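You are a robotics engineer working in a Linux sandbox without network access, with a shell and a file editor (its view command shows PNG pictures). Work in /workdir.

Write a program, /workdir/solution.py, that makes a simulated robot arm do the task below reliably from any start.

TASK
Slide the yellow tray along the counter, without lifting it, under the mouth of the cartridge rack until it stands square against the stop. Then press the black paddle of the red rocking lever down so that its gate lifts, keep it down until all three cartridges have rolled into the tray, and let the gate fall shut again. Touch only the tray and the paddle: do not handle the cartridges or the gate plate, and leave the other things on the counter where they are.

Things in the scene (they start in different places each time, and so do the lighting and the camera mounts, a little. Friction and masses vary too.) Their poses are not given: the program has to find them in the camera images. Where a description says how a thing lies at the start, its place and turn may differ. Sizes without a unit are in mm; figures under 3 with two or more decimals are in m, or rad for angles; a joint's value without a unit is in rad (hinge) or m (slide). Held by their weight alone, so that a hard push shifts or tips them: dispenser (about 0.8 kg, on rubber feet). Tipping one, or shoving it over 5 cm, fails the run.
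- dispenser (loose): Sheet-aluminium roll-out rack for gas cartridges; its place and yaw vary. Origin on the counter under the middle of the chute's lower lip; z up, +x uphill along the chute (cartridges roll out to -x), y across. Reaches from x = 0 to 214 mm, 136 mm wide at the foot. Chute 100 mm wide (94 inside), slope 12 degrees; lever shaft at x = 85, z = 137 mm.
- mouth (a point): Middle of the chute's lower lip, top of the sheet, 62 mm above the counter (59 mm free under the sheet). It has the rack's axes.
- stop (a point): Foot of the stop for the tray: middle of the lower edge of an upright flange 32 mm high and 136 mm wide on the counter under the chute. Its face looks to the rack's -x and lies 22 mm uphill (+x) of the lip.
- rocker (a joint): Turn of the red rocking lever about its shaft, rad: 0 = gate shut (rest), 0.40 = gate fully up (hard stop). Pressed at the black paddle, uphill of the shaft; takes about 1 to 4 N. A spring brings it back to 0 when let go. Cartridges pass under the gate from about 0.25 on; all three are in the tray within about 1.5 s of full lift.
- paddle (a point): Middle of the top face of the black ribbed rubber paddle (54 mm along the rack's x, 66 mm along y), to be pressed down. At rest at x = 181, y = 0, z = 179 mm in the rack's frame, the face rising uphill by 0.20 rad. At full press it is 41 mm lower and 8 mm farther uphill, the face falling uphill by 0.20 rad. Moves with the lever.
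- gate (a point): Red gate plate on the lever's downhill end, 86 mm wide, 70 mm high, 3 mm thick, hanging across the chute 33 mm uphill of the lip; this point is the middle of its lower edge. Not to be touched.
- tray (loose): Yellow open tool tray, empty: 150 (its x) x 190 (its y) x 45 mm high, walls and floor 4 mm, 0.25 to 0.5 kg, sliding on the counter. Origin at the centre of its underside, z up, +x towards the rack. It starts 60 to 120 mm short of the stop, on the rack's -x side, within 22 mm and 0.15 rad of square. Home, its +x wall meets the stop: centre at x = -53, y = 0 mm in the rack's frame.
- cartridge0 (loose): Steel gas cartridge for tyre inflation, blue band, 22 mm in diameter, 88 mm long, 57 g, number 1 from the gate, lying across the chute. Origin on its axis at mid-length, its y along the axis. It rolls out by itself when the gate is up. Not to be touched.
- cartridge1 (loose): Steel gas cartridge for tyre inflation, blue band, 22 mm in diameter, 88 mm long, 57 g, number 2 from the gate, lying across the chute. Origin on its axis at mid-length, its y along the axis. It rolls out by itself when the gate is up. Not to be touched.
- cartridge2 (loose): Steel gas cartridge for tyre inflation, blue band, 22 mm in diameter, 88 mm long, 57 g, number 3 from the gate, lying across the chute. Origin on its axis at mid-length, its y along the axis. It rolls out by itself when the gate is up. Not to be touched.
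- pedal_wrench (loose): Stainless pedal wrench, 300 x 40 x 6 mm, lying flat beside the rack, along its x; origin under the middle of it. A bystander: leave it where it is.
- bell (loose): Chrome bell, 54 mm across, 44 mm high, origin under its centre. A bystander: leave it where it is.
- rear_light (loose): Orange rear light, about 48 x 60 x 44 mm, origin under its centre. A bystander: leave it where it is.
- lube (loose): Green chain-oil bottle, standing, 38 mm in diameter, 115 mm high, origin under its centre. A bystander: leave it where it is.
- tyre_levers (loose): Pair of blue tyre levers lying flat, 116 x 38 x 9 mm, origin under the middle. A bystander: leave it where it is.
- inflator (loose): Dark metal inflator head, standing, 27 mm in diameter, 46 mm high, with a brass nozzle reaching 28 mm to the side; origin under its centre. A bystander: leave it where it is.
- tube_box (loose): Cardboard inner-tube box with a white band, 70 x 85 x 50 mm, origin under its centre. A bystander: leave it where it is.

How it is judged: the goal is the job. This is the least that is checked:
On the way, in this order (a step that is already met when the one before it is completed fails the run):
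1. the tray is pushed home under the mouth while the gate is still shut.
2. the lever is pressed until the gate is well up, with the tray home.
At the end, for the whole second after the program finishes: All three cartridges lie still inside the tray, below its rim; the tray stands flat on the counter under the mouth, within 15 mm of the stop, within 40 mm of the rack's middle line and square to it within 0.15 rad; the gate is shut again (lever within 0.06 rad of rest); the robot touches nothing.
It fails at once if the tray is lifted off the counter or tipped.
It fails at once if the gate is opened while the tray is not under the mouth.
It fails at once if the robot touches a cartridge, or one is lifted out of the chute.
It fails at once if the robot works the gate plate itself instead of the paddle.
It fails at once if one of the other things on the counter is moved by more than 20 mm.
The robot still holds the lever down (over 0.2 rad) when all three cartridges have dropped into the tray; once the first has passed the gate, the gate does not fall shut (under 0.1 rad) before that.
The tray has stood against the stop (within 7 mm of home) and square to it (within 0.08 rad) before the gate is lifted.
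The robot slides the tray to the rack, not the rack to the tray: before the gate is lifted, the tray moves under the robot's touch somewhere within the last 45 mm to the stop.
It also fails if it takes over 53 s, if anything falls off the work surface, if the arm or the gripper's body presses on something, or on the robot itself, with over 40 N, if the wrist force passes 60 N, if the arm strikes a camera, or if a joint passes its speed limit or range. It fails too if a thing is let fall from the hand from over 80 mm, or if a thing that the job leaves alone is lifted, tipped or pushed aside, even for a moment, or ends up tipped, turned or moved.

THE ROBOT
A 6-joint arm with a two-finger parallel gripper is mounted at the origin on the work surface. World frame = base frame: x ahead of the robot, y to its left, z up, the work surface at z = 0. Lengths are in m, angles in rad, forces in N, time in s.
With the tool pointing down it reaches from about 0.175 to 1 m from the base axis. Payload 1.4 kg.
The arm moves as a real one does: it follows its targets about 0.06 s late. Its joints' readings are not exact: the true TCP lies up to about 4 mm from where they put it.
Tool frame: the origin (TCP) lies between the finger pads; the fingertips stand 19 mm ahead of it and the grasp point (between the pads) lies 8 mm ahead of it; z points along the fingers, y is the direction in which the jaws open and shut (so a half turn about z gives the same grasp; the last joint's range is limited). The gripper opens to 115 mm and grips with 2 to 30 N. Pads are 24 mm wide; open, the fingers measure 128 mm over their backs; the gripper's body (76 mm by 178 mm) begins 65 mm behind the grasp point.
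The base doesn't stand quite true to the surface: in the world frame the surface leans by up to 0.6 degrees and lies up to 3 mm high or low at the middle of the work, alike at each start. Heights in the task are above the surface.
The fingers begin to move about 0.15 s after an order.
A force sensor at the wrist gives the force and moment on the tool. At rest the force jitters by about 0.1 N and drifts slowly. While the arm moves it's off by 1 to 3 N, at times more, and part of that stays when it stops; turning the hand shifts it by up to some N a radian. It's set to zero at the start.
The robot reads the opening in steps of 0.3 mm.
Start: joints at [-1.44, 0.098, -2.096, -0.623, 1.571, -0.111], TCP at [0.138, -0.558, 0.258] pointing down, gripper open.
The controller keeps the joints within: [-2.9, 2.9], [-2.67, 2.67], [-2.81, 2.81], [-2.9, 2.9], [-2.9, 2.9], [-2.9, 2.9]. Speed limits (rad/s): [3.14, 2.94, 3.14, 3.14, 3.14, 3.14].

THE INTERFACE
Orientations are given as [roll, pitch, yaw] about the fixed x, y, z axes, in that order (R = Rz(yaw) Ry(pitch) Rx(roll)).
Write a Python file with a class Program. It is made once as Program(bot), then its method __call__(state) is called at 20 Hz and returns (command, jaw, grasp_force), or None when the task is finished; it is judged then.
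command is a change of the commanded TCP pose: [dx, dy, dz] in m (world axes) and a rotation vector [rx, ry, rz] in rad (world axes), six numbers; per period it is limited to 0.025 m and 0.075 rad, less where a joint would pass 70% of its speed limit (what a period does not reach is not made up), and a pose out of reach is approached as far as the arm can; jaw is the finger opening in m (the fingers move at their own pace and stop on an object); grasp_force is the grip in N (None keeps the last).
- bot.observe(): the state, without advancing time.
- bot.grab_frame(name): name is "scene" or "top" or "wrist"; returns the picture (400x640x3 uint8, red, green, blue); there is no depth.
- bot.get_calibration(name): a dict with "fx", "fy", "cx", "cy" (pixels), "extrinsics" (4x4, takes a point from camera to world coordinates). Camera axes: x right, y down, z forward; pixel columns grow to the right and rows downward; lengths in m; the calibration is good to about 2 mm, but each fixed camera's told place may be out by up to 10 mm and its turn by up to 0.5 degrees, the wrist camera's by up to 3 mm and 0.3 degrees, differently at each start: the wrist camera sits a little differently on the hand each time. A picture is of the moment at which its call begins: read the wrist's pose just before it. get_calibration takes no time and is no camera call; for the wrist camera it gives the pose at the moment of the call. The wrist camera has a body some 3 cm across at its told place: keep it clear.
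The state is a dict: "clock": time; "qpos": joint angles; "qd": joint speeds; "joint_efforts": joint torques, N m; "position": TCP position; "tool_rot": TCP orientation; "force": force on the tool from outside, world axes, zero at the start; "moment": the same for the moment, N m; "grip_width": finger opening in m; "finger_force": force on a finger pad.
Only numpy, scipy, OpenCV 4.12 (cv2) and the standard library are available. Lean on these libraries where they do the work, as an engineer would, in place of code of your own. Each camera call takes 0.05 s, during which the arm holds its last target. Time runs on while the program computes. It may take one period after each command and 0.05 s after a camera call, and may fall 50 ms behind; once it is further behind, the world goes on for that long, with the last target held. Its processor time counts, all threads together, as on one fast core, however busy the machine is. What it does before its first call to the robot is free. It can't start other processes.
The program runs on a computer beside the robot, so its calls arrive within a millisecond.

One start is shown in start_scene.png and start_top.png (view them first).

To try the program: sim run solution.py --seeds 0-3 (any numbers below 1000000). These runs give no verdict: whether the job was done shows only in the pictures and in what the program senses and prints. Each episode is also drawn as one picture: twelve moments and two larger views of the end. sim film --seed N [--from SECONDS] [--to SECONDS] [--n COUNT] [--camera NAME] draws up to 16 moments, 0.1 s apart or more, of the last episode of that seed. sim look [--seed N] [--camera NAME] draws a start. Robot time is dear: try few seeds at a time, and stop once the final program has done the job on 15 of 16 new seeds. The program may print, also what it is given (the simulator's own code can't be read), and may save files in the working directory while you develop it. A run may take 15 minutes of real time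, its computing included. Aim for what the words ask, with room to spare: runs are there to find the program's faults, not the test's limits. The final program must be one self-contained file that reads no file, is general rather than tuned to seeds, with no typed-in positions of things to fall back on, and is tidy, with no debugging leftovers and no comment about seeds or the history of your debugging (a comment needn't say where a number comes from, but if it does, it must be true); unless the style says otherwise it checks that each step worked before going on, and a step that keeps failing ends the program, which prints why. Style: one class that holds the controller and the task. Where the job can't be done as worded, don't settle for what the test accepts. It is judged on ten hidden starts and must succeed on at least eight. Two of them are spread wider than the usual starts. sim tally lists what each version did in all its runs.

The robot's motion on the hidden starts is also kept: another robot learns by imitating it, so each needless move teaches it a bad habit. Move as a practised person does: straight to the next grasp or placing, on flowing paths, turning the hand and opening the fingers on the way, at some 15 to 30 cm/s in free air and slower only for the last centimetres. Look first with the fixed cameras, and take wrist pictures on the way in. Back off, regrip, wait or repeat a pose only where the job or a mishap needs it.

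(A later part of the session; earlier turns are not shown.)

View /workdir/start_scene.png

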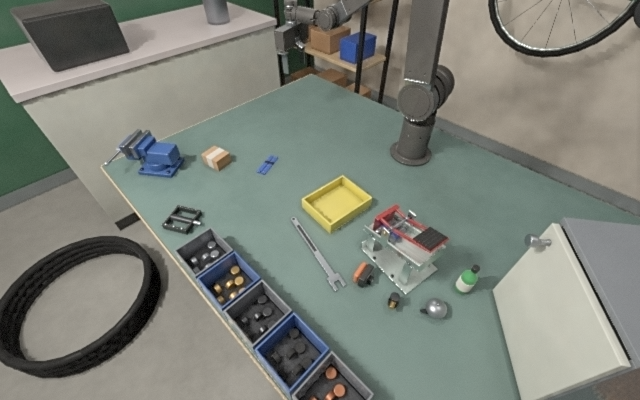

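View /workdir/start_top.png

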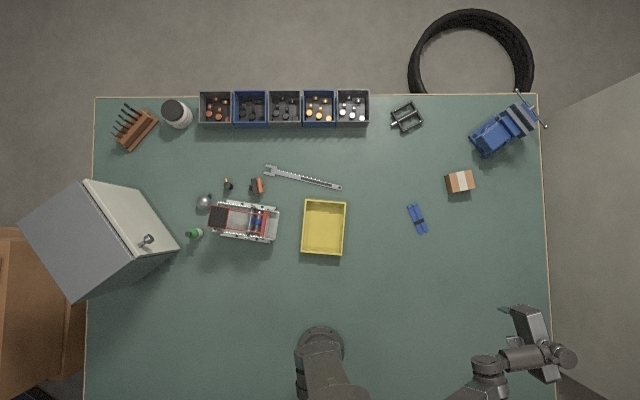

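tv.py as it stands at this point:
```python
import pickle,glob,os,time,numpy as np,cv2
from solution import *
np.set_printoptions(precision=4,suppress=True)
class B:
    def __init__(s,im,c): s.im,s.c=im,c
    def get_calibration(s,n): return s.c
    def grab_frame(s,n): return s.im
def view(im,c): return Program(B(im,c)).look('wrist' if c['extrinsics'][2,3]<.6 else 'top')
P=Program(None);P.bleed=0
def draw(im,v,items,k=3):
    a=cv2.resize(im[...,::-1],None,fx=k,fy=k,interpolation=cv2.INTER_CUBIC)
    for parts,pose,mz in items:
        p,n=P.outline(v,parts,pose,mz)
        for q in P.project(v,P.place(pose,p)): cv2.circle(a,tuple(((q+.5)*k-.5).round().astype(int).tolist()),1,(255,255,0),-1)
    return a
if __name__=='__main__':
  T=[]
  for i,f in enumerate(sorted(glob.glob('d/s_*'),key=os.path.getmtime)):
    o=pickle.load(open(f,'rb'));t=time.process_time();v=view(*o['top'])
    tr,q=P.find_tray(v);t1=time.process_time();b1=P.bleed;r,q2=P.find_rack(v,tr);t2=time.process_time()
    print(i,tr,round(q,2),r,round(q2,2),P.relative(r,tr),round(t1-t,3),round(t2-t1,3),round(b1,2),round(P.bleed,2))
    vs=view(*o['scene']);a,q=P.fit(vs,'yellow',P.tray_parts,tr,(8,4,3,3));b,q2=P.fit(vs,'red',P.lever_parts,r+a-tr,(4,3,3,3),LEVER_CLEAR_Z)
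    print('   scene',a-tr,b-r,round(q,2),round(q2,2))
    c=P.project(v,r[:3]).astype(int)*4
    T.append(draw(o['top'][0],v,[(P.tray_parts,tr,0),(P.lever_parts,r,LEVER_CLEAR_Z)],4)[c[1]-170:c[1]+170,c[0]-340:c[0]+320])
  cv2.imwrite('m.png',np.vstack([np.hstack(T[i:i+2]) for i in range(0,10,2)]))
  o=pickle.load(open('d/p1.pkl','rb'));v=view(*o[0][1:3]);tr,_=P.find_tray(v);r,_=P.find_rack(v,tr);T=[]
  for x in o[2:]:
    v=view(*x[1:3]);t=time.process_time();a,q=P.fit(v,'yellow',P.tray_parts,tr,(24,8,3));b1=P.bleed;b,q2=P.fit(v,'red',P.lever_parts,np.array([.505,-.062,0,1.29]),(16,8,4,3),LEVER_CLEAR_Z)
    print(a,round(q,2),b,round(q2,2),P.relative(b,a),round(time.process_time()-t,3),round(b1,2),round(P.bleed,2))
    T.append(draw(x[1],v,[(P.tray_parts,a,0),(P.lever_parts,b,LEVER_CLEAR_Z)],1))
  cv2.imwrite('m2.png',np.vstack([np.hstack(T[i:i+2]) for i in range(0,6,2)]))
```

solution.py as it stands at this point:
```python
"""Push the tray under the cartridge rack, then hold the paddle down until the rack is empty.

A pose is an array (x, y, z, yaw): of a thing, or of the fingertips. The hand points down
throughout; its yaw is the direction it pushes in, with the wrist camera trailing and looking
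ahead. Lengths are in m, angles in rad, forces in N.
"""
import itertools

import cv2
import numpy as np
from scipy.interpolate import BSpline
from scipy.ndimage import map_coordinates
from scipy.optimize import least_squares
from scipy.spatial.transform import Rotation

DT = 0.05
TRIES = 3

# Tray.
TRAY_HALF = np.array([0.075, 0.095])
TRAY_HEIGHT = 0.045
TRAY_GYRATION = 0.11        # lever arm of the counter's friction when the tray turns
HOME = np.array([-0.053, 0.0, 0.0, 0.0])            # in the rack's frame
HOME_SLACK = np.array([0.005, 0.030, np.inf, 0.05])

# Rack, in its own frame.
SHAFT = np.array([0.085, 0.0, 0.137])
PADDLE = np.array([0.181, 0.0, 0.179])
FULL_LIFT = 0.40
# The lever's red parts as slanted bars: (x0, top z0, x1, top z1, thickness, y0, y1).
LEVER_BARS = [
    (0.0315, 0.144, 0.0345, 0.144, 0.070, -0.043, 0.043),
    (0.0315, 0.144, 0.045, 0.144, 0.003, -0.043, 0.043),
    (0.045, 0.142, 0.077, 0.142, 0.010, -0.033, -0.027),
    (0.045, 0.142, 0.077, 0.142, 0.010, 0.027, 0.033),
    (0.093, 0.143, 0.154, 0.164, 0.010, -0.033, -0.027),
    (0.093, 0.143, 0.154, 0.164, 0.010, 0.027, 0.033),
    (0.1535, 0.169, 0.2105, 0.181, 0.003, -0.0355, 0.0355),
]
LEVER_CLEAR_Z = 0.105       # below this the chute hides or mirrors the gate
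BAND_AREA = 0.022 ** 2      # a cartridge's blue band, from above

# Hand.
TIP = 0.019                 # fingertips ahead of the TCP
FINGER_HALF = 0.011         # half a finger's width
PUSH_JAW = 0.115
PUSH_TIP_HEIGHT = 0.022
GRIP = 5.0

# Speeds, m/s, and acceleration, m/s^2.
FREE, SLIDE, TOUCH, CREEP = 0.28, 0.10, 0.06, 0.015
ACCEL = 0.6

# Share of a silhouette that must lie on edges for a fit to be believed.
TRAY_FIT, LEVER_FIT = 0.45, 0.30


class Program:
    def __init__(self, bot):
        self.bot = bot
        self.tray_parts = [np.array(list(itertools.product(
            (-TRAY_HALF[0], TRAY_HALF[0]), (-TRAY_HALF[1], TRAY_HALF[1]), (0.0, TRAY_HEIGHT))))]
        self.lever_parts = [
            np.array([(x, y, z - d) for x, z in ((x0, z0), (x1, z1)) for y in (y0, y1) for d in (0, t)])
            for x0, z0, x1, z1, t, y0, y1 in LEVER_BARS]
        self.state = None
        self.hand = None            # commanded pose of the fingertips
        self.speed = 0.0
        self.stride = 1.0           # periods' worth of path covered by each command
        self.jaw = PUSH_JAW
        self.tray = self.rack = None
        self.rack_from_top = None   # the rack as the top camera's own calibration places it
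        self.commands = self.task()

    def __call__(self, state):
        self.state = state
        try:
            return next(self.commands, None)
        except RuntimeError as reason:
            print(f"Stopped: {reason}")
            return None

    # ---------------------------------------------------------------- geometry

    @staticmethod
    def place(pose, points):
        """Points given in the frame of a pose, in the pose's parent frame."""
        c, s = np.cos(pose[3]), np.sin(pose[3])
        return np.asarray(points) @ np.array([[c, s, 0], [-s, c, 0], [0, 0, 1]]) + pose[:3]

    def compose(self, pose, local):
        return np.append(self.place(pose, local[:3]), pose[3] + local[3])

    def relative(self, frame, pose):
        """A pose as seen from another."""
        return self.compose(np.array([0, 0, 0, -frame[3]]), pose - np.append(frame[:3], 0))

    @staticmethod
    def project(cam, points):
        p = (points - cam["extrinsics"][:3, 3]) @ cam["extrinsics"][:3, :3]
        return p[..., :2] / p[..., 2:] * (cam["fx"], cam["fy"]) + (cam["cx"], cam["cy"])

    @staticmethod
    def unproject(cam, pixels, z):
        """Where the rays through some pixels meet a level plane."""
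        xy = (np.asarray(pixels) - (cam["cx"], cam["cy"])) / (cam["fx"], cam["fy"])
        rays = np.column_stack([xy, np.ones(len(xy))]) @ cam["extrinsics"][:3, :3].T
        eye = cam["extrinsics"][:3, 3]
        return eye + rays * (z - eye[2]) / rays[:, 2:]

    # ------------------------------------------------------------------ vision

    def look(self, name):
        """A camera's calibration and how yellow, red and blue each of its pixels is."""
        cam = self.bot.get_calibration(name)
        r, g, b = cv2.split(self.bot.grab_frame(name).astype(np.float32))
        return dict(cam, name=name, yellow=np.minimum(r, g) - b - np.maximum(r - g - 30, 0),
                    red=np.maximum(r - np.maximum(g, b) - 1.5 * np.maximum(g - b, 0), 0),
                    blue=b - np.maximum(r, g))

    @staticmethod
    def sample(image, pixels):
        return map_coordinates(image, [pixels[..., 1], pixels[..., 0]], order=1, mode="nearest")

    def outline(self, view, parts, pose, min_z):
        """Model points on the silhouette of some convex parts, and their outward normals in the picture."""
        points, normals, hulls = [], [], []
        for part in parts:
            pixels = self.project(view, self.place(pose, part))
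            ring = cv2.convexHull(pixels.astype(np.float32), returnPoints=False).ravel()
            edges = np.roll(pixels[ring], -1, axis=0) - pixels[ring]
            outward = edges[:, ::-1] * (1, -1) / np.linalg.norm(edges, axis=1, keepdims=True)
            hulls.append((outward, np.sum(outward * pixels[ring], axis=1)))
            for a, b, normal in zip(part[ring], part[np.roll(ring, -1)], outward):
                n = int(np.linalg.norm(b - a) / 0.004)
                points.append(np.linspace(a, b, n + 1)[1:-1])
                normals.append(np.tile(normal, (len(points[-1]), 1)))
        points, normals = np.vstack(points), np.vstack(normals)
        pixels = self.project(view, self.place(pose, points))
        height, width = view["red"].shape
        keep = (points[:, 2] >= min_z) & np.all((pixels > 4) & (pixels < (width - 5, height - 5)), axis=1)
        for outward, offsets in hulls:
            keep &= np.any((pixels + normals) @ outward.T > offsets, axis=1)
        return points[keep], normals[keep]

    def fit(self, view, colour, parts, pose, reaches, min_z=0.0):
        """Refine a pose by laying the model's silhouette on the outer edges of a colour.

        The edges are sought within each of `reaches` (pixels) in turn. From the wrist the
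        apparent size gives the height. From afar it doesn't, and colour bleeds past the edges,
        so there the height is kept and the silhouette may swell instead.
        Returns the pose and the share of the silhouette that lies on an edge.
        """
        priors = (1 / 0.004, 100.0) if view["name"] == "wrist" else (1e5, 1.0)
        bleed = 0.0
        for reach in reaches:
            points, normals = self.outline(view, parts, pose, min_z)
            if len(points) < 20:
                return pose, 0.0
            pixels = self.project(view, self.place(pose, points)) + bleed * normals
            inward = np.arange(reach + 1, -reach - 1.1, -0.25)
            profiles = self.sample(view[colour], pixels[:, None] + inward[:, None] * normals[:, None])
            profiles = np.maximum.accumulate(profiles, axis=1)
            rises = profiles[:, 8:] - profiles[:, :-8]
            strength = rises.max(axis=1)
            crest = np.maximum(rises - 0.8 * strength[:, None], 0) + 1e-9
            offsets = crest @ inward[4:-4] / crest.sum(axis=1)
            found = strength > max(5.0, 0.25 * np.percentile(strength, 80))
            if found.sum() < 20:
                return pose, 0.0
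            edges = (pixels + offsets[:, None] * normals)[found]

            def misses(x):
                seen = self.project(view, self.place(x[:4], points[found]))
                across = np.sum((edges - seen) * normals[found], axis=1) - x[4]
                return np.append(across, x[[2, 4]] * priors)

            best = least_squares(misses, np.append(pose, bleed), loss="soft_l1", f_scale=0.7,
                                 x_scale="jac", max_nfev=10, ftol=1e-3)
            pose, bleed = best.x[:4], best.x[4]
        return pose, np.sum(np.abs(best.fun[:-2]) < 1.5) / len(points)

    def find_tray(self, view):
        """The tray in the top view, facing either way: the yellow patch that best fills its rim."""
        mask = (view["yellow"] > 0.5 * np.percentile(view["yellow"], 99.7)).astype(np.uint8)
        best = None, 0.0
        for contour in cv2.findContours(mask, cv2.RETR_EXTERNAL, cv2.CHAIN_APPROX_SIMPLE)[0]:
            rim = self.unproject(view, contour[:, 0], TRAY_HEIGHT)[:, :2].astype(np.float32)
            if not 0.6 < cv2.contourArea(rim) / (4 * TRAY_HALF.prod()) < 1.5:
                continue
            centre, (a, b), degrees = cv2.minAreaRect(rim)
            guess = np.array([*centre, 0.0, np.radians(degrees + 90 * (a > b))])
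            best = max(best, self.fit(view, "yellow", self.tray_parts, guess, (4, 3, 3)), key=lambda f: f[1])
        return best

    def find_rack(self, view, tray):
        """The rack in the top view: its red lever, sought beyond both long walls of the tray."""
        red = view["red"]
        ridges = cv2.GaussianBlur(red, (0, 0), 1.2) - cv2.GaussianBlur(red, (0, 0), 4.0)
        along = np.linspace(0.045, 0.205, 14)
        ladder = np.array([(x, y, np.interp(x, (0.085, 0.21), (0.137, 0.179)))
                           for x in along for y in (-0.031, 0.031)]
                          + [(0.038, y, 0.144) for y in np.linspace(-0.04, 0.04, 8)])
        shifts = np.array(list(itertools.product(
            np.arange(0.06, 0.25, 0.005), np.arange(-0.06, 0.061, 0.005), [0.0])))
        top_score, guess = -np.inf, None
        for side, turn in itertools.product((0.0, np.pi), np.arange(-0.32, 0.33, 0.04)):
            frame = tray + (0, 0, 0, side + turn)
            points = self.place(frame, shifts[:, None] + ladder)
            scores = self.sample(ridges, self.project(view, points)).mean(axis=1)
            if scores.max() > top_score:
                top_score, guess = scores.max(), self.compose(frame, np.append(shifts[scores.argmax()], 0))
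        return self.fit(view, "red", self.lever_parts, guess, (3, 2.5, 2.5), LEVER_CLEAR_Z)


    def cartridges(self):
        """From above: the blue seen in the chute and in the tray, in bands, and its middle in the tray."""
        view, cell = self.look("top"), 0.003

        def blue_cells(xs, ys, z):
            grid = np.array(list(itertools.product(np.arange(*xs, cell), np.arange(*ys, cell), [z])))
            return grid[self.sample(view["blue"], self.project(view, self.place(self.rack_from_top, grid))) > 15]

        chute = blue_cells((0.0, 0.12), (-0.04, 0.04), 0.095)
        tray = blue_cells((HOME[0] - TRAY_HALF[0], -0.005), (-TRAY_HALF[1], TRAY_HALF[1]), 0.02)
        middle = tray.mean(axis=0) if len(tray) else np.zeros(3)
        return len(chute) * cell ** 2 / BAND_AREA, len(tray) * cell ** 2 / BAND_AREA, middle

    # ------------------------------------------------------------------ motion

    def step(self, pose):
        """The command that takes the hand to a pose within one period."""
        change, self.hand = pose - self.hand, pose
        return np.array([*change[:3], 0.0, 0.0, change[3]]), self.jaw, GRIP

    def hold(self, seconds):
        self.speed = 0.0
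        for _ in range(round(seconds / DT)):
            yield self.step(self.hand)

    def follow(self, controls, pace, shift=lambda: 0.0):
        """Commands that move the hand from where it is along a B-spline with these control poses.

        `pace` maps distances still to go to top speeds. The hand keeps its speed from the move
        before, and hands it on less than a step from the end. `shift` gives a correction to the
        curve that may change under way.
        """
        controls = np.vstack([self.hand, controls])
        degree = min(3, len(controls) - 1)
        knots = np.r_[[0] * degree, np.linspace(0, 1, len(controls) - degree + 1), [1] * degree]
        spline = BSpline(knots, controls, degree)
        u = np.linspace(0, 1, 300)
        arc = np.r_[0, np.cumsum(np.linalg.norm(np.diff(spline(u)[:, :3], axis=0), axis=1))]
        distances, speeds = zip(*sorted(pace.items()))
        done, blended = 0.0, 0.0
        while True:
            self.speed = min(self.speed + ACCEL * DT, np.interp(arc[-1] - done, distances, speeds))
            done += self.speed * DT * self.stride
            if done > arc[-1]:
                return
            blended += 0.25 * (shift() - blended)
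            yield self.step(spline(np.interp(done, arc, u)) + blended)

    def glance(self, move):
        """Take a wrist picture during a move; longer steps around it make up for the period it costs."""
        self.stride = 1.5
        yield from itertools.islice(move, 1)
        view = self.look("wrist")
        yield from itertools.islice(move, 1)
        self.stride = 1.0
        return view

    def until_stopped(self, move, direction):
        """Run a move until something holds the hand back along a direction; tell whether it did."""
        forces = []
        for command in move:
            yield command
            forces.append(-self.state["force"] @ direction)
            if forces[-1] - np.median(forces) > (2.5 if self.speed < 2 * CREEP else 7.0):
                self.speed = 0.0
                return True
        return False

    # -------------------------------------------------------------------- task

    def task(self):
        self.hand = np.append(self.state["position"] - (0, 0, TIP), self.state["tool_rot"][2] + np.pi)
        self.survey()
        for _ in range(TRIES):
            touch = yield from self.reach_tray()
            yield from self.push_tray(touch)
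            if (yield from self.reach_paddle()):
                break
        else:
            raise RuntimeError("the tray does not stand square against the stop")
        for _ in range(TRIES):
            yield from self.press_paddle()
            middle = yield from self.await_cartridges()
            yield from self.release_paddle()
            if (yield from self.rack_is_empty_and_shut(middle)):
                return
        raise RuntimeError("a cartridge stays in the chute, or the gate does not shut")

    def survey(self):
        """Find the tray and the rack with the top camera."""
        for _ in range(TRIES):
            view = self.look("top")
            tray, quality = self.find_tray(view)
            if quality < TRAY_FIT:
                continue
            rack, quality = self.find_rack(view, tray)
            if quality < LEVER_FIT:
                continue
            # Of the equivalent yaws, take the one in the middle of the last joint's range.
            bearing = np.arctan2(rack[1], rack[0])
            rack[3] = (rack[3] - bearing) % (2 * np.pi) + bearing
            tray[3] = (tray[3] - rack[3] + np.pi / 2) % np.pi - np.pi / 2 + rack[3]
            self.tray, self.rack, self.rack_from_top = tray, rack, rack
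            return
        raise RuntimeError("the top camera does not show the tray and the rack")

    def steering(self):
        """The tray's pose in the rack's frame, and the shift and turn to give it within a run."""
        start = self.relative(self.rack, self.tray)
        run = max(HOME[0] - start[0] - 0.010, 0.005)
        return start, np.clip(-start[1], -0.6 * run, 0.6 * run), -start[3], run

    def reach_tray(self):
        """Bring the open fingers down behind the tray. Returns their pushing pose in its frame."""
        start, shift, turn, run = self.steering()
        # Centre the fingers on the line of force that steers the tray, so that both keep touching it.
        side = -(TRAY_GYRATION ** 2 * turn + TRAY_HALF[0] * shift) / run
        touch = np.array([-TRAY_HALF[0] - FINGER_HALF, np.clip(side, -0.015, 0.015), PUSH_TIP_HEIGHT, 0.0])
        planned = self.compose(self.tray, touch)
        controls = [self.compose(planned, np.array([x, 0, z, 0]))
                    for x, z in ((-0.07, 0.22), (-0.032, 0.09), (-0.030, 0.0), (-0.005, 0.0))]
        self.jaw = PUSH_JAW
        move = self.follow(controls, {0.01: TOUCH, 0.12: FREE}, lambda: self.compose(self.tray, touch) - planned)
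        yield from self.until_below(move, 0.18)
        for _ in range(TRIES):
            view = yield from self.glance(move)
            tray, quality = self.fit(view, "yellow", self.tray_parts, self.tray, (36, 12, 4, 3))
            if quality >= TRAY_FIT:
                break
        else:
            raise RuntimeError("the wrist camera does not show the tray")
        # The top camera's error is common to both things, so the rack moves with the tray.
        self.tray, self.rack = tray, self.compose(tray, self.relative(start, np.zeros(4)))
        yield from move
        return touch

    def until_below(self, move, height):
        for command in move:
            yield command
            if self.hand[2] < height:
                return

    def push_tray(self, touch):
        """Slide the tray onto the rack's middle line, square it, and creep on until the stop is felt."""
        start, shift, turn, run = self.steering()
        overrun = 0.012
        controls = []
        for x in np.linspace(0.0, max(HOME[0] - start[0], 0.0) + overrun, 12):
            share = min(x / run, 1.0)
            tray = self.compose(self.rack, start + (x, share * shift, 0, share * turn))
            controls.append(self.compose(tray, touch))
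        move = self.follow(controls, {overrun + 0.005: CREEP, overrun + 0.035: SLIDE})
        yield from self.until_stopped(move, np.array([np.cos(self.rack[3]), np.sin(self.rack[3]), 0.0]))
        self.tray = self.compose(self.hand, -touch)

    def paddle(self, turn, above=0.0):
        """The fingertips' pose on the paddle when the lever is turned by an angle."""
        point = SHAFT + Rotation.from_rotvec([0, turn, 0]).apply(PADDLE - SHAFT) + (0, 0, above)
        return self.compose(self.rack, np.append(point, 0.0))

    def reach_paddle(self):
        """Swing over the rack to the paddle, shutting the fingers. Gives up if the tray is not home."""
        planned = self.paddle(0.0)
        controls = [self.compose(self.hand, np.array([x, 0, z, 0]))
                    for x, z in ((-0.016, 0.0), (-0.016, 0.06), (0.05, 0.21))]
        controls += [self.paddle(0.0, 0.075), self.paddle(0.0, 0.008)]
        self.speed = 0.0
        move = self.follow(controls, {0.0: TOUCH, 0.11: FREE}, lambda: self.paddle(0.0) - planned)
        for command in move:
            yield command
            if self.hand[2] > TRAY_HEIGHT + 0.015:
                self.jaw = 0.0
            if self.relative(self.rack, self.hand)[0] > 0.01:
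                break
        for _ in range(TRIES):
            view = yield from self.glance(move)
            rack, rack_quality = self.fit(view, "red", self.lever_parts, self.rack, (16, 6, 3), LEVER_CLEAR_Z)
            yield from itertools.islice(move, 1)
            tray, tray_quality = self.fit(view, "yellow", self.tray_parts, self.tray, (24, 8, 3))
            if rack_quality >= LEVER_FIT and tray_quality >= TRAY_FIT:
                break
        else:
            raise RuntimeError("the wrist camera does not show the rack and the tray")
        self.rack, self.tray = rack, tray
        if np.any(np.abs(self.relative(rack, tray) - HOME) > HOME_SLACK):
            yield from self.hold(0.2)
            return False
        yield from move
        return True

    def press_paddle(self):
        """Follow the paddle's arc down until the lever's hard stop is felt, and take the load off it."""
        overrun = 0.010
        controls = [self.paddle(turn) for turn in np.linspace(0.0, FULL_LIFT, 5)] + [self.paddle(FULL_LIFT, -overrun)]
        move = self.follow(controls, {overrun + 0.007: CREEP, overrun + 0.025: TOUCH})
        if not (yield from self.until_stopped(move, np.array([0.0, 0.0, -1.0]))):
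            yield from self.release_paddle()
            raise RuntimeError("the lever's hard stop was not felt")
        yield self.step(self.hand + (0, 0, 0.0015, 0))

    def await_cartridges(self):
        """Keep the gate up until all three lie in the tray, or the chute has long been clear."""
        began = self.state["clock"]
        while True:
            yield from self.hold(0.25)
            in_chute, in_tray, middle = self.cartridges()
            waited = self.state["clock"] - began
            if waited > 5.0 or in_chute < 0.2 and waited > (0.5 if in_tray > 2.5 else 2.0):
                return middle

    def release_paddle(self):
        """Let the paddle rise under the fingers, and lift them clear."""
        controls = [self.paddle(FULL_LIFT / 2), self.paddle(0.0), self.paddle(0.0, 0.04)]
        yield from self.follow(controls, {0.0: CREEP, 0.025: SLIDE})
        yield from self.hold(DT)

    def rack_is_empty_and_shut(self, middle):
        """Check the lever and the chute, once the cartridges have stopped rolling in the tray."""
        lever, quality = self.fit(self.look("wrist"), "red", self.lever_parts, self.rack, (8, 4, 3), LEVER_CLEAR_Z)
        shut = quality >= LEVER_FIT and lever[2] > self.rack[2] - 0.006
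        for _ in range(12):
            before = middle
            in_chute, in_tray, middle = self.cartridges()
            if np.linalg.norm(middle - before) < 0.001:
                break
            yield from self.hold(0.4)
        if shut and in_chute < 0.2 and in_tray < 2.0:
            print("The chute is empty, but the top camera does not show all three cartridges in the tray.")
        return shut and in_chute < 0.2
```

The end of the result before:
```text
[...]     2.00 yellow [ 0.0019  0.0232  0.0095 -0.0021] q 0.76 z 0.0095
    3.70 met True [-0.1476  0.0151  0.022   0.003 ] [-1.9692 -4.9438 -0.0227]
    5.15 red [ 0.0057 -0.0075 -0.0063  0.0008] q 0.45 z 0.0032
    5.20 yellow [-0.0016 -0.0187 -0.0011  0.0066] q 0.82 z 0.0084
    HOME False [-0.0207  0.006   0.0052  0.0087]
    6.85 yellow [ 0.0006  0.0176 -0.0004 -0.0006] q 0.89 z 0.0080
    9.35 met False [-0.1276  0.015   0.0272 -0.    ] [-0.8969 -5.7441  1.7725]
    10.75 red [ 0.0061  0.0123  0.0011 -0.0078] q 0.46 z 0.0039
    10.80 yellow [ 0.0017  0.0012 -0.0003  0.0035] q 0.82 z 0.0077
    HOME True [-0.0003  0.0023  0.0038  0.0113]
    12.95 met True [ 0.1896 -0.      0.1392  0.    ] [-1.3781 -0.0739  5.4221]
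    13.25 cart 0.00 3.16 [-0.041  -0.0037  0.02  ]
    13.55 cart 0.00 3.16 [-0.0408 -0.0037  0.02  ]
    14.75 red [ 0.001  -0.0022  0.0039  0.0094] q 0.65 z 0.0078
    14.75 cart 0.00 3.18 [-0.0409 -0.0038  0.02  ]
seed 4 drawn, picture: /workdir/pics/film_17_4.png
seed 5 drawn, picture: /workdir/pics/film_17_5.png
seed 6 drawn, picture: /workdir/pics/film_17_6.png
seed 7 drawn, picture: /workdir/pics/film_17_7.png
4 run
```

```bash
cd /workdir; cat > v2.py <<'E'
import pickle,glob,os,cv2,numpy as np
from tv import *
R=[]
for f in sorted(glob.glob('d/r_*'),key=os.path.getmtime)[-3:]:
    log,pics=pickle.load(open(f,'rb'))
    v=view(*pics[0][1:3]);tr,_=P.find_tray(v)
    n,im,c,t=pics[1];v=view(im,c)
    a,q=P.fit(v,'yellow',P.tray_parts,tr,(36,12,4,3))
    R.append(np.hstack([draw(im,v,[(P.tray_parts,tr,0)],1),draw(im,v,[(P.tray_parts,a,0)],1),np.dstack([(v['yellow']*2+40)]*3).clip(0,255).astype('u1')]))
    print(v['yellow'][230:330:3,340].round())
cv2.imwrite('m.png',np.vstack(R))
E
python3 v2.py
```

View /workdir/m.png

```text
[ 7.  7.  7.  7.  8.  8.  9.  9.  8.  9. 12. 25. 35. 37. 40. 42. 41. 41.
 47. 60. 61. 58. 58. 59. 59. 59. 60. 59. 58. 60. 58. 60. 60. 58.]
[ 4.  4.  5.  5.  4.  4.  5.  5.  7.  7. 17. 29. 35. 39. 41. 42. 42. 45.
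 60. 68. 69. 69. 69. 70. 69. 70. 70. 70. 71. 71. 71. 72. 71. 71.]
[ 9.  8.  8.  8.  9.  8.  8.  7.  7.  8. 18. 32. 39. 41. 43. 44. 44. 50.
 67. 75. 74. 72. 73. 73. 74. 74. 75. 74. 74. 76. 75. 76. 75. 76.]
```

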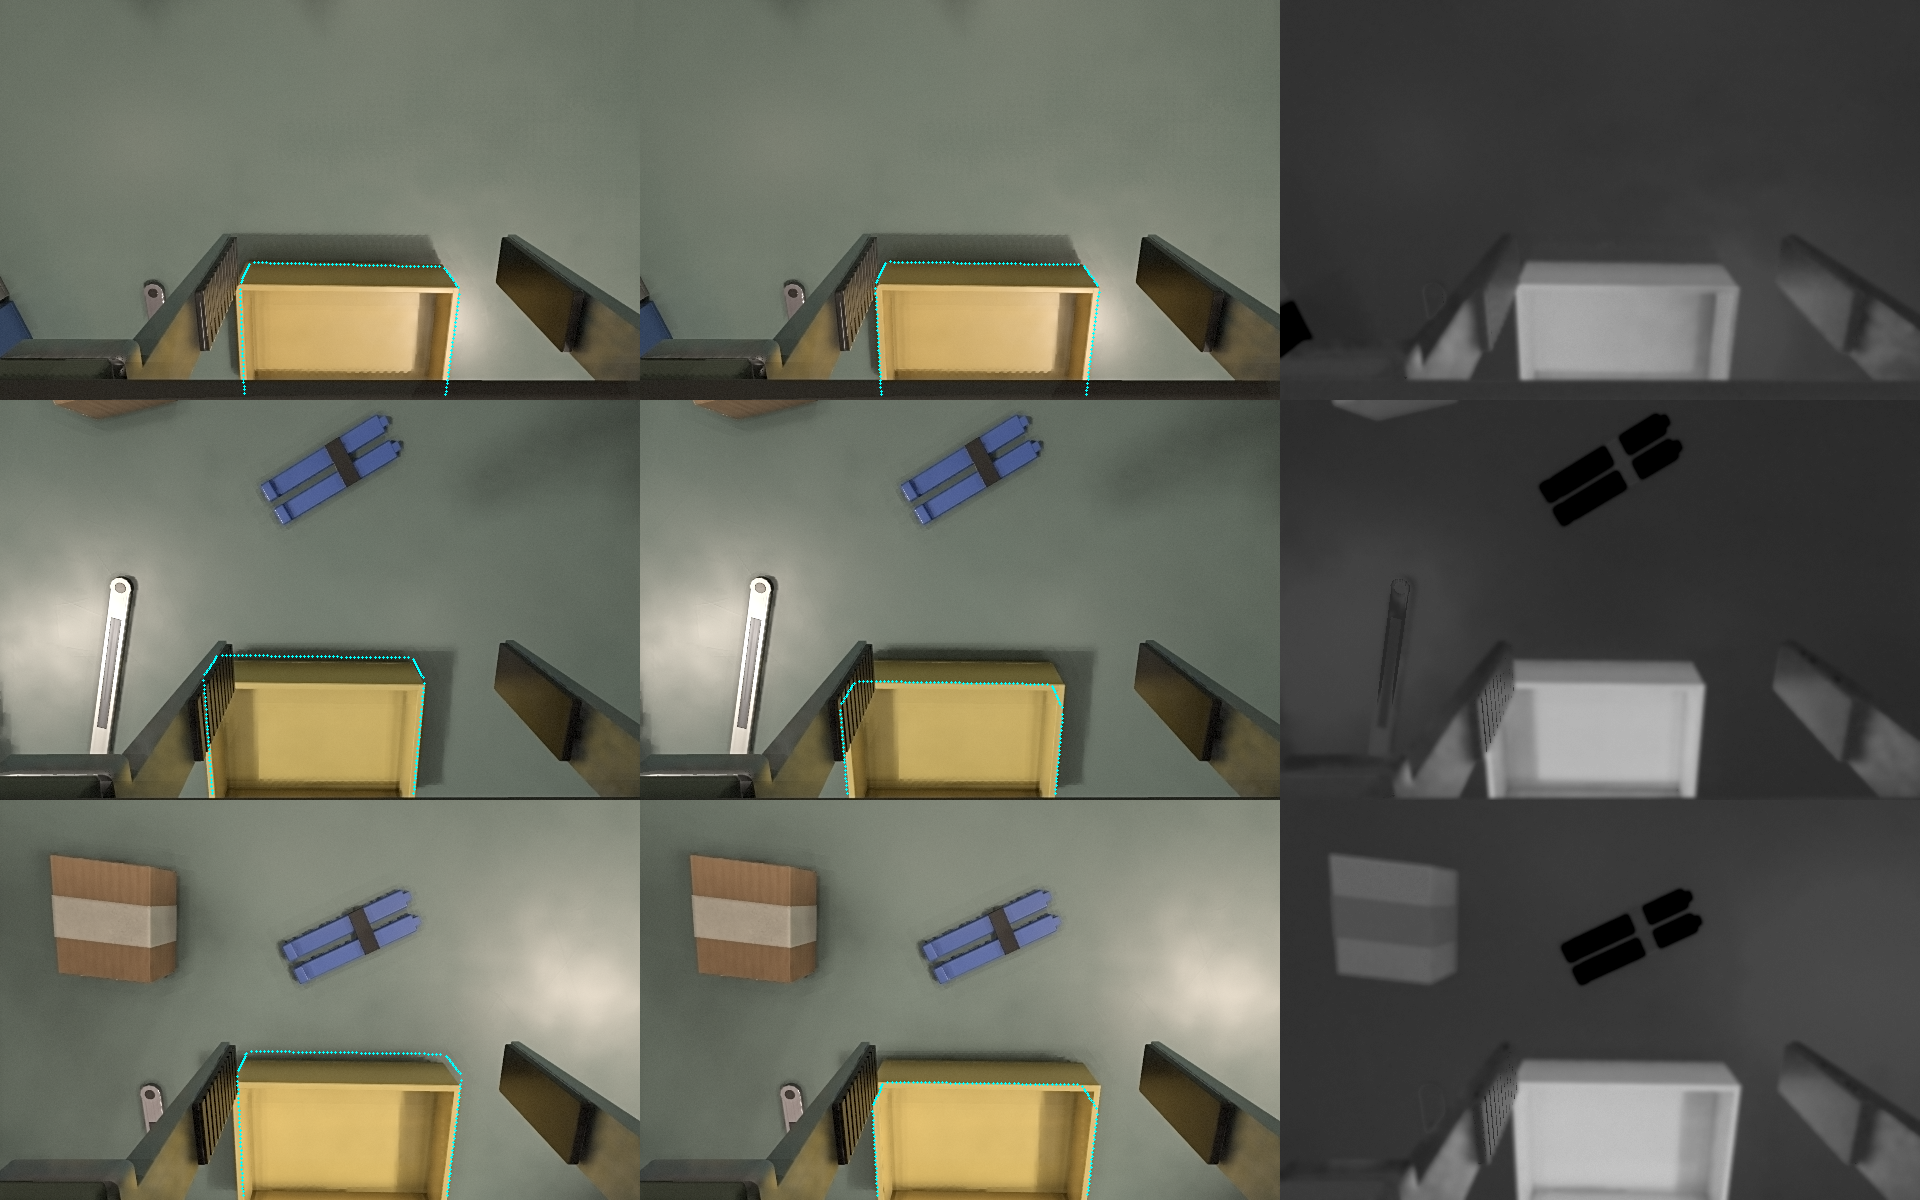

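```bash
cd /workdir; python3 - <<'E'
s=open('solution.py').read()
a=s.index('    def look(');b=s.index('    @staticmethod\n    def sample')
s=s[:a]+'''    def look(self, name):
        """A camera's calibration, how yellow, red and blue its pixels are, and which the fingers hide."""
        cam, state = self.bot.get_calibration(name), self.bot.observe()
        r, g, b = cv2.split(self.bot.grab_frame(name).astype(np.float32))
        hidden = np.zeros(r.shape, np.uint8)
        if name == "wrist":
            for side in (-1, 1):
                finger = (FINGER_SHROUD + (0, state["grip_width"] / 2, 0)) * (1, side, 1)
                finger = Rotation.from_euler("xyz", state["tool_rot"]).apply(finger) + state["position"]
                cv2.fillConvexPoly(hidden, cv2.convexHull(self.project(cam, finger).astype(np.int32)), 1)
        shown = 1 - hidden
        # Yellow is taken against brightness, so that the tray's shaded walls count like its rim.
        yellow = 200 * (np.minimum(r, g) - b - np.maximum(0.8 * r - g, 0)) / (np.maximum(r, g) + 20)
        red = np.maximum(r - np.maximum(g, b) - 1.5 * np.maximum(g - b, 0), 0)
        return dict(cam, name=name, yellow=yellow * shown, red=red * shown, blue=b - np.maximum(r, g),
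                    hidden=cv2.dilate(hidden, np.ones((7, 7))))

'''+s[b:]
s=s.replace('''PUSH_JAW = 0.115
''','''# A generous hull around a finger, in the tool frame, with y counted from its pad's face.
FINGER_SHROUD = np.array([(x, y, z) for x in (-0.015, 0.015)
                          for y, z in ((-0.003, 0.022), (0.010, 0.022), (-0.003, -0.045), (0.020, -0.045))])
PUSH_JAW = 0.115
''')
s=s.replace('''        for outward, offsets in hulls:
''','''        keep &= self.sample(view["hidden"], pixels) == 0
        for outward, offsets in hulls:
''')
s=s.replace('''            found = strength > max(5.0, 0.25 * np.percentile(strength, 80))
            if found.sum() < 20:
                return pose, 0.0
            edges = (pixels + offsets[:, None] * normals)[found]
''','''            edges = pixels + offsets[:, None] * normals
            found = strength > max(5.0, 0.25 * np.percentile(strength, 80))
            found &= self.sample(view["hidden"], edges) == 0
            if found.sum() < 20:
                return pose, 0.0
''').replace("np.sum((edges - seen) *","np.sum((edges[found] - seen) *")
s=s.replace('''        bleed = 0.0
''','''        bounds = np.array([np.inf, np.inf, HEIGHT_ERROR, np.inf, np.inf])
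        bleed = 0.0
''').replace('''np.append(pose, bleed), loss="soft_l1", f_scale=0.7,
                                 x_scale="jac", max_nfev=10, ftol=1e-3)''','''np.append(pose, bleed), bounds=(-bounds, bounds), loss="soft_l1",
                                 f_scale=0.7, x_scale=(0.002, 0.002, 0.002, 0.02, 1), max_nfev=12, ftol=1e-3)''')
s=s.replace('''TRIES = 3
''','''TRIES = 3
HEIGHT_ERROR = 0.010        # the most the counter can seem to lie above or below z = 0
''')
open('solution.py','w').write(s)
s=open('tv.py').read()
s=s.replace("def __init__(s,im,c): s.im,s.c=im,c","def __init__(s,im,c,st): s.im,s.c,s.st=im,c,st\n    def observe(s): return s.st").replace("def view(im,c): return Program(B(im,c))","def view(im,c,st=None): return Program(B(im,c,st))").replace("view(*x[1:3])","view(*x[1:4])")
open('tv.py','w').write(s)
E
cat > v3.py <<'E'
import pickle,glob,os,sys,cv2,numpy as np
from tv import *
R=[];rng=np.random.default_rng(0)
for f in sorted(glob.glob('d/r_*'),key=os.path.getmtime)[int(sys.argv[1]):]:
    log,pics=pickle.load(open(f,'rb'))
    v=view(*pics[0][1:3]);tr,q=P.find_tray(v);rk,q2=P.find_rack(v,tr);rk[3]%=2*np.pi;tr[3]%=np.pi;print(f,P.relative(rk,tr),round(q,2),round(q2,2))
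    k=0
    for n,im,c,t in pics:
        if n!='wrist':continue
        st,h,r=min(log,key=lambda l:abs(l[0]['clock']-t));v=view(im,c,st);k+=1
        x=P.relative(r,h)[0]
        jobs=[]
        if x<0.12: jobs.append(('yellow',P.tray_parts,tr if k==1 else P.compose(r,HOME)*(1,1,0,1),(30,12,4,3) if x<0 else (16,6,3),0,.018 if x<0 else .008))
        if x>0: jobs.append(('red',P.lever_parts,r*(1,1,0,1),(16,6,3),LEVER_CLEAR_Z,.006))
        items=[]
        for col,parts,p0,re,mz,e in jobs:
            t0=time.process_time();a,q=P.fit(v,col,parts,p0,re,mz);t0=time.process_time()-t0
            A=np.array([P.fit(v,col,parts,a*(1,1,0,1)+rng.uniform(-1,1,4)*(e,e,0,.03),re,mz)[0] for _ in range(20)])
            print('  %.2f'%t,col,a-p0,'q %.2f'%q,'spread',np.abs(A-a).max(0),'%.0f ms'%(t0*1e3));items.append((parts,a,mz))
        im=im.copy();im[cv2.morphologyEx(v['hidden'],cv2.MORPH_GRADIENT,np.ones((2,2)))>0]=(255,0,255)
        if x<.12 and k<3:R.append(draw(im,v,items,1))
while len(R)%2:R.append(R[0]*0)
cv2.imwrite('m.png',np.vstack([np.hstack(R[i:i+2]) for i in range(0,len(R),2)][-5:]))
E
export OMP_NUM_THREADS=1; python3 tv.py | grep -v scene; python3 v3.py 0
```

View /workdir/m.png

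```text
0 [ 0.4726 -0.1813  0.      1.2541] 0.97 [ 0.5086 -0.0642 -0.      1.2735] 0.9 [-0.1225  0.0001  0.     -0.0194] 0.054 0.183 0 0
1 [ 0.4624 -0.1605  0.      1.2311] 0.99 [ 0.5018 -0.0499 -0.      1.3436] 0.87 [-0.1167  0.0134  0.     -0.1125] 0.044 0.206 0 0
2 [ 0.5033 -0.1338  0.      1.7738] 0.84 [ 0.4517  0.0275 -0.      1.8519] 0.77 [-0.1693 -0.0048  0.     -0.0781] 0.046 0.21 0 0
3 [ 0.5883 -0.2052  0.      1.5579] 1.0 [ 0.5898 -0.0463 -0.      1.6274] 0.8 [-0.1586  0.0104  0.     -0.0695] 0.039 0.172 0 0
4 [0.477  0.0607 0.     1.3418] 1.0 [ 0.5241  0.1631 -0.      1.3098] 0.9 [-0.1111  0.0191  0.      0.032 ] 0.057 0.219 0 0
5 [0.5143 0.046  0.     1.3078] 0.87 [ 0.5324  0.1973 -0.      1.44  ] 0.94 [-0.1523 -0.0018  0.     -0.1322] 0.042 0.185 0 0
6 [ 0.4628 -0.092  -0.      1.5702] 0.85 [ 0.4993  0.0166 -0.      1.4266] 0.9 [-0.1127  0.0205  0.      0.1436] 0.067 0.186 0 0
7 [ 0.4496 -0.2087  0.      1.4818] 0.97 [ 0.4454 -0.0339 -0.      1.4888] 0.76 [-0.1738 -0.0185  0.     -0.0069] 0.033 0.203 0 0
8 [ 0.4805 -0.0074  0.      1.7876] 0.91 [ 0.4571  0.1457 -0.      1.7455] 0.91 [-0.1549  0.0035  0.      0.0422] 0.037 0.203 0 0
9 [ 0.5196 -0.0754  0.      1.8093] 1.0 [ 0.5054  0.0774 -0.      1.7439] 0.87 [-0.1529  0.0123  0.      0.0654] 0.046 0.192 0 0
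[ 0.4668 -0.1822  0.01    1.2645] 0.79 [ 0.505 -0.062  0.     1.29 ] 0.0 [-0.1261  0.0034  0.01   -0.0255] 0.039 0 0
[ 0.4685 -0.1801  0.01    1.2649] 1.0 [ 0.5033 -0.0663  0.0093  1.2798] 0.86 [-0.1189  0.0007  0.0007 -0.015 ] 0.092 0 0
[ 0.4703 -0.177   0.01    1.2646] 0.92 [ 0.5054 -0.0636  0.0049  1.2899] 0.77 [-0.1187  0.0023  0.0051 -0.0253] 0.085 0 0
[ 0.4726 -0.1813  0.      1.2541] 0.0 [ 0.5055 -0.0644  0.0077  1.294 ] 0.7 [-0.1214 -0.0003 -0.0077 -0.0398] 0.059 0 0
[ 0.4726 -0.1813  0.      1.2541] 0.0 [ 0.5069 -0.0636  0.0061  1.2964] 0.64 [-0.1226  0.0011 -0.0061 -0.0423] 0.058 0 0
[ 0.4726 -0.1813  0.      1.2541] 0.0 [ 0.5037 -0.0644  0.0029  1.2873] 0.7 [-0.121  -0.0029 -0.0029 -0.0332] 0.042 0 0
d/r_9953699.pkl [-0.1225  0.0001  0.     -0.0194] 0.97 0.9
  1.81 yellow [-0.0027 -0.0016  0.0019  0.0129] q 0.88 spread [0.     0.     0.     0.0002] 26 ms
  5.41 yellow [ 0.0005 -0.0002  0.01    0.0035] q 0.73 spread [0.0059 0.0201 0.     0.0079] 31 ms
  5.41 red [0.0006 0.0009 0.0004 0.0014] q 0.77 spread [0.0023 0.0033 0.0104 0.0071] 28 ms
  9.51 red [ 0.0036 -0.0002 -0.0078  0.0349] q 0.35 spread [0.0033 0.0014 0.0059 0.0304] 19 ms
  10.71 red [ 0.0001 -0.0016  0.0073  0.0016] q 0.70 spread [0.     0.     0.     0.0002] 16 ms
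d/r_10035150.pkl [-0.1523 -0.0018  0.     -0.1322] 0.87 0.94
  2.48 yellow [0.001  0.     0.0004 0.0013] q 0.81 spread [0. 0. 0. 0.] 20 ms
  6.88 yellow [ 0.0013  0.0038  0.01   -0.0019] q 0.82 spread [0.     0.     0.     0.0001] 24 ms
  6.88 red [-0.0002  0.0057  0.0012  0.0017] q 0.94 spread [0.     0.0001 0.0001 0.0012] 17 ms
  12.23 red [-0.0008 -0.0021  0.0063 -0.005 ] q 0.59 spread [0.     0.     0.     0.0002] 38 ms
d/r_9882980.pkl [-0.1127  0.0205  0.      0.1436] 0.85 0.9
  1.90 yellow [ 0.0047 -0.0004  0.01   -0.0085] q 0.97 spread [0.0027 0.004  0.0087 0.0004] 20 ms
  5.05 yellow [-0.0004 -0.0066  0.01    0.0065] q 0.69 spread [0.0028 0.0206 0.     0.0045] 25 ms
  5.05 red [ 0.0056 -0.0073  0.003  -0.0016] q 0.70 spread [0.     0.     0.     0.0002] 23 ms
  6.75 yellow [-0.0092 -0.0048  0.01    0.0039] q 0.95 spread [0.     0.     0.     0.0002] 30 ms
  10.65 yellow [ 0.0005 -0.0073  0.01    0.0054] q 0.77 spread [0.     0.     0.     0.0005] 29 ms
  10.65 red [ 0.0072  0.0142 -0.0002 -0.0032] q 0.73 spread [0.0027 0.0039 0.0095 0.0128] 34 ms
  14.75 red [ 0.0009 -0.0021  0.0075  0.0087] q 0.69 spread [0.     0.     0.0001 0.0002] 15 ms
d/r_9979255.pkl [-0.1738 -0.0185  0.     -0.0069] 0.97 0.76
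  1.73 yellow [ 0.0007  0.0025  0.01   -0.0057] q 0.88 spread [0. 0. 0. 0.] 19 ms
  5.55 yellow [ 0.005  -0.0031  0.0023 -0.    ] q 0.70 spread [0.0019 0.0235 0.0008 0.0018] 15 ms
  5.55 red [-0.0001 -0.0061  0.0031  0.0044] q 0.84 spread [0.     0.     0.     0.0002] 21 ms
  7.25 yellow [ 0.0012 -0.0045  0.01    0.0002] q 0.79 spread [0. 0. 0. 0.] 23 ms
  11.15 yellow [ 0.0046 -0.0054  0.0031  0.0003] q 0.78 spread [0.0013 0.0156 0.0003 0.0015] 15 ms
  11.15 red [0.0016 0.0134 0.0017 0.0065] q 0.89 spread [0.0001 0.0007 0.0023 0.001 ] 25 ms
  16.75 red [ 0.0003 -0.002   0.0082 -0.001 ] q 0.77 spread [0.     0.     0.     0.0001] 19 ms
```

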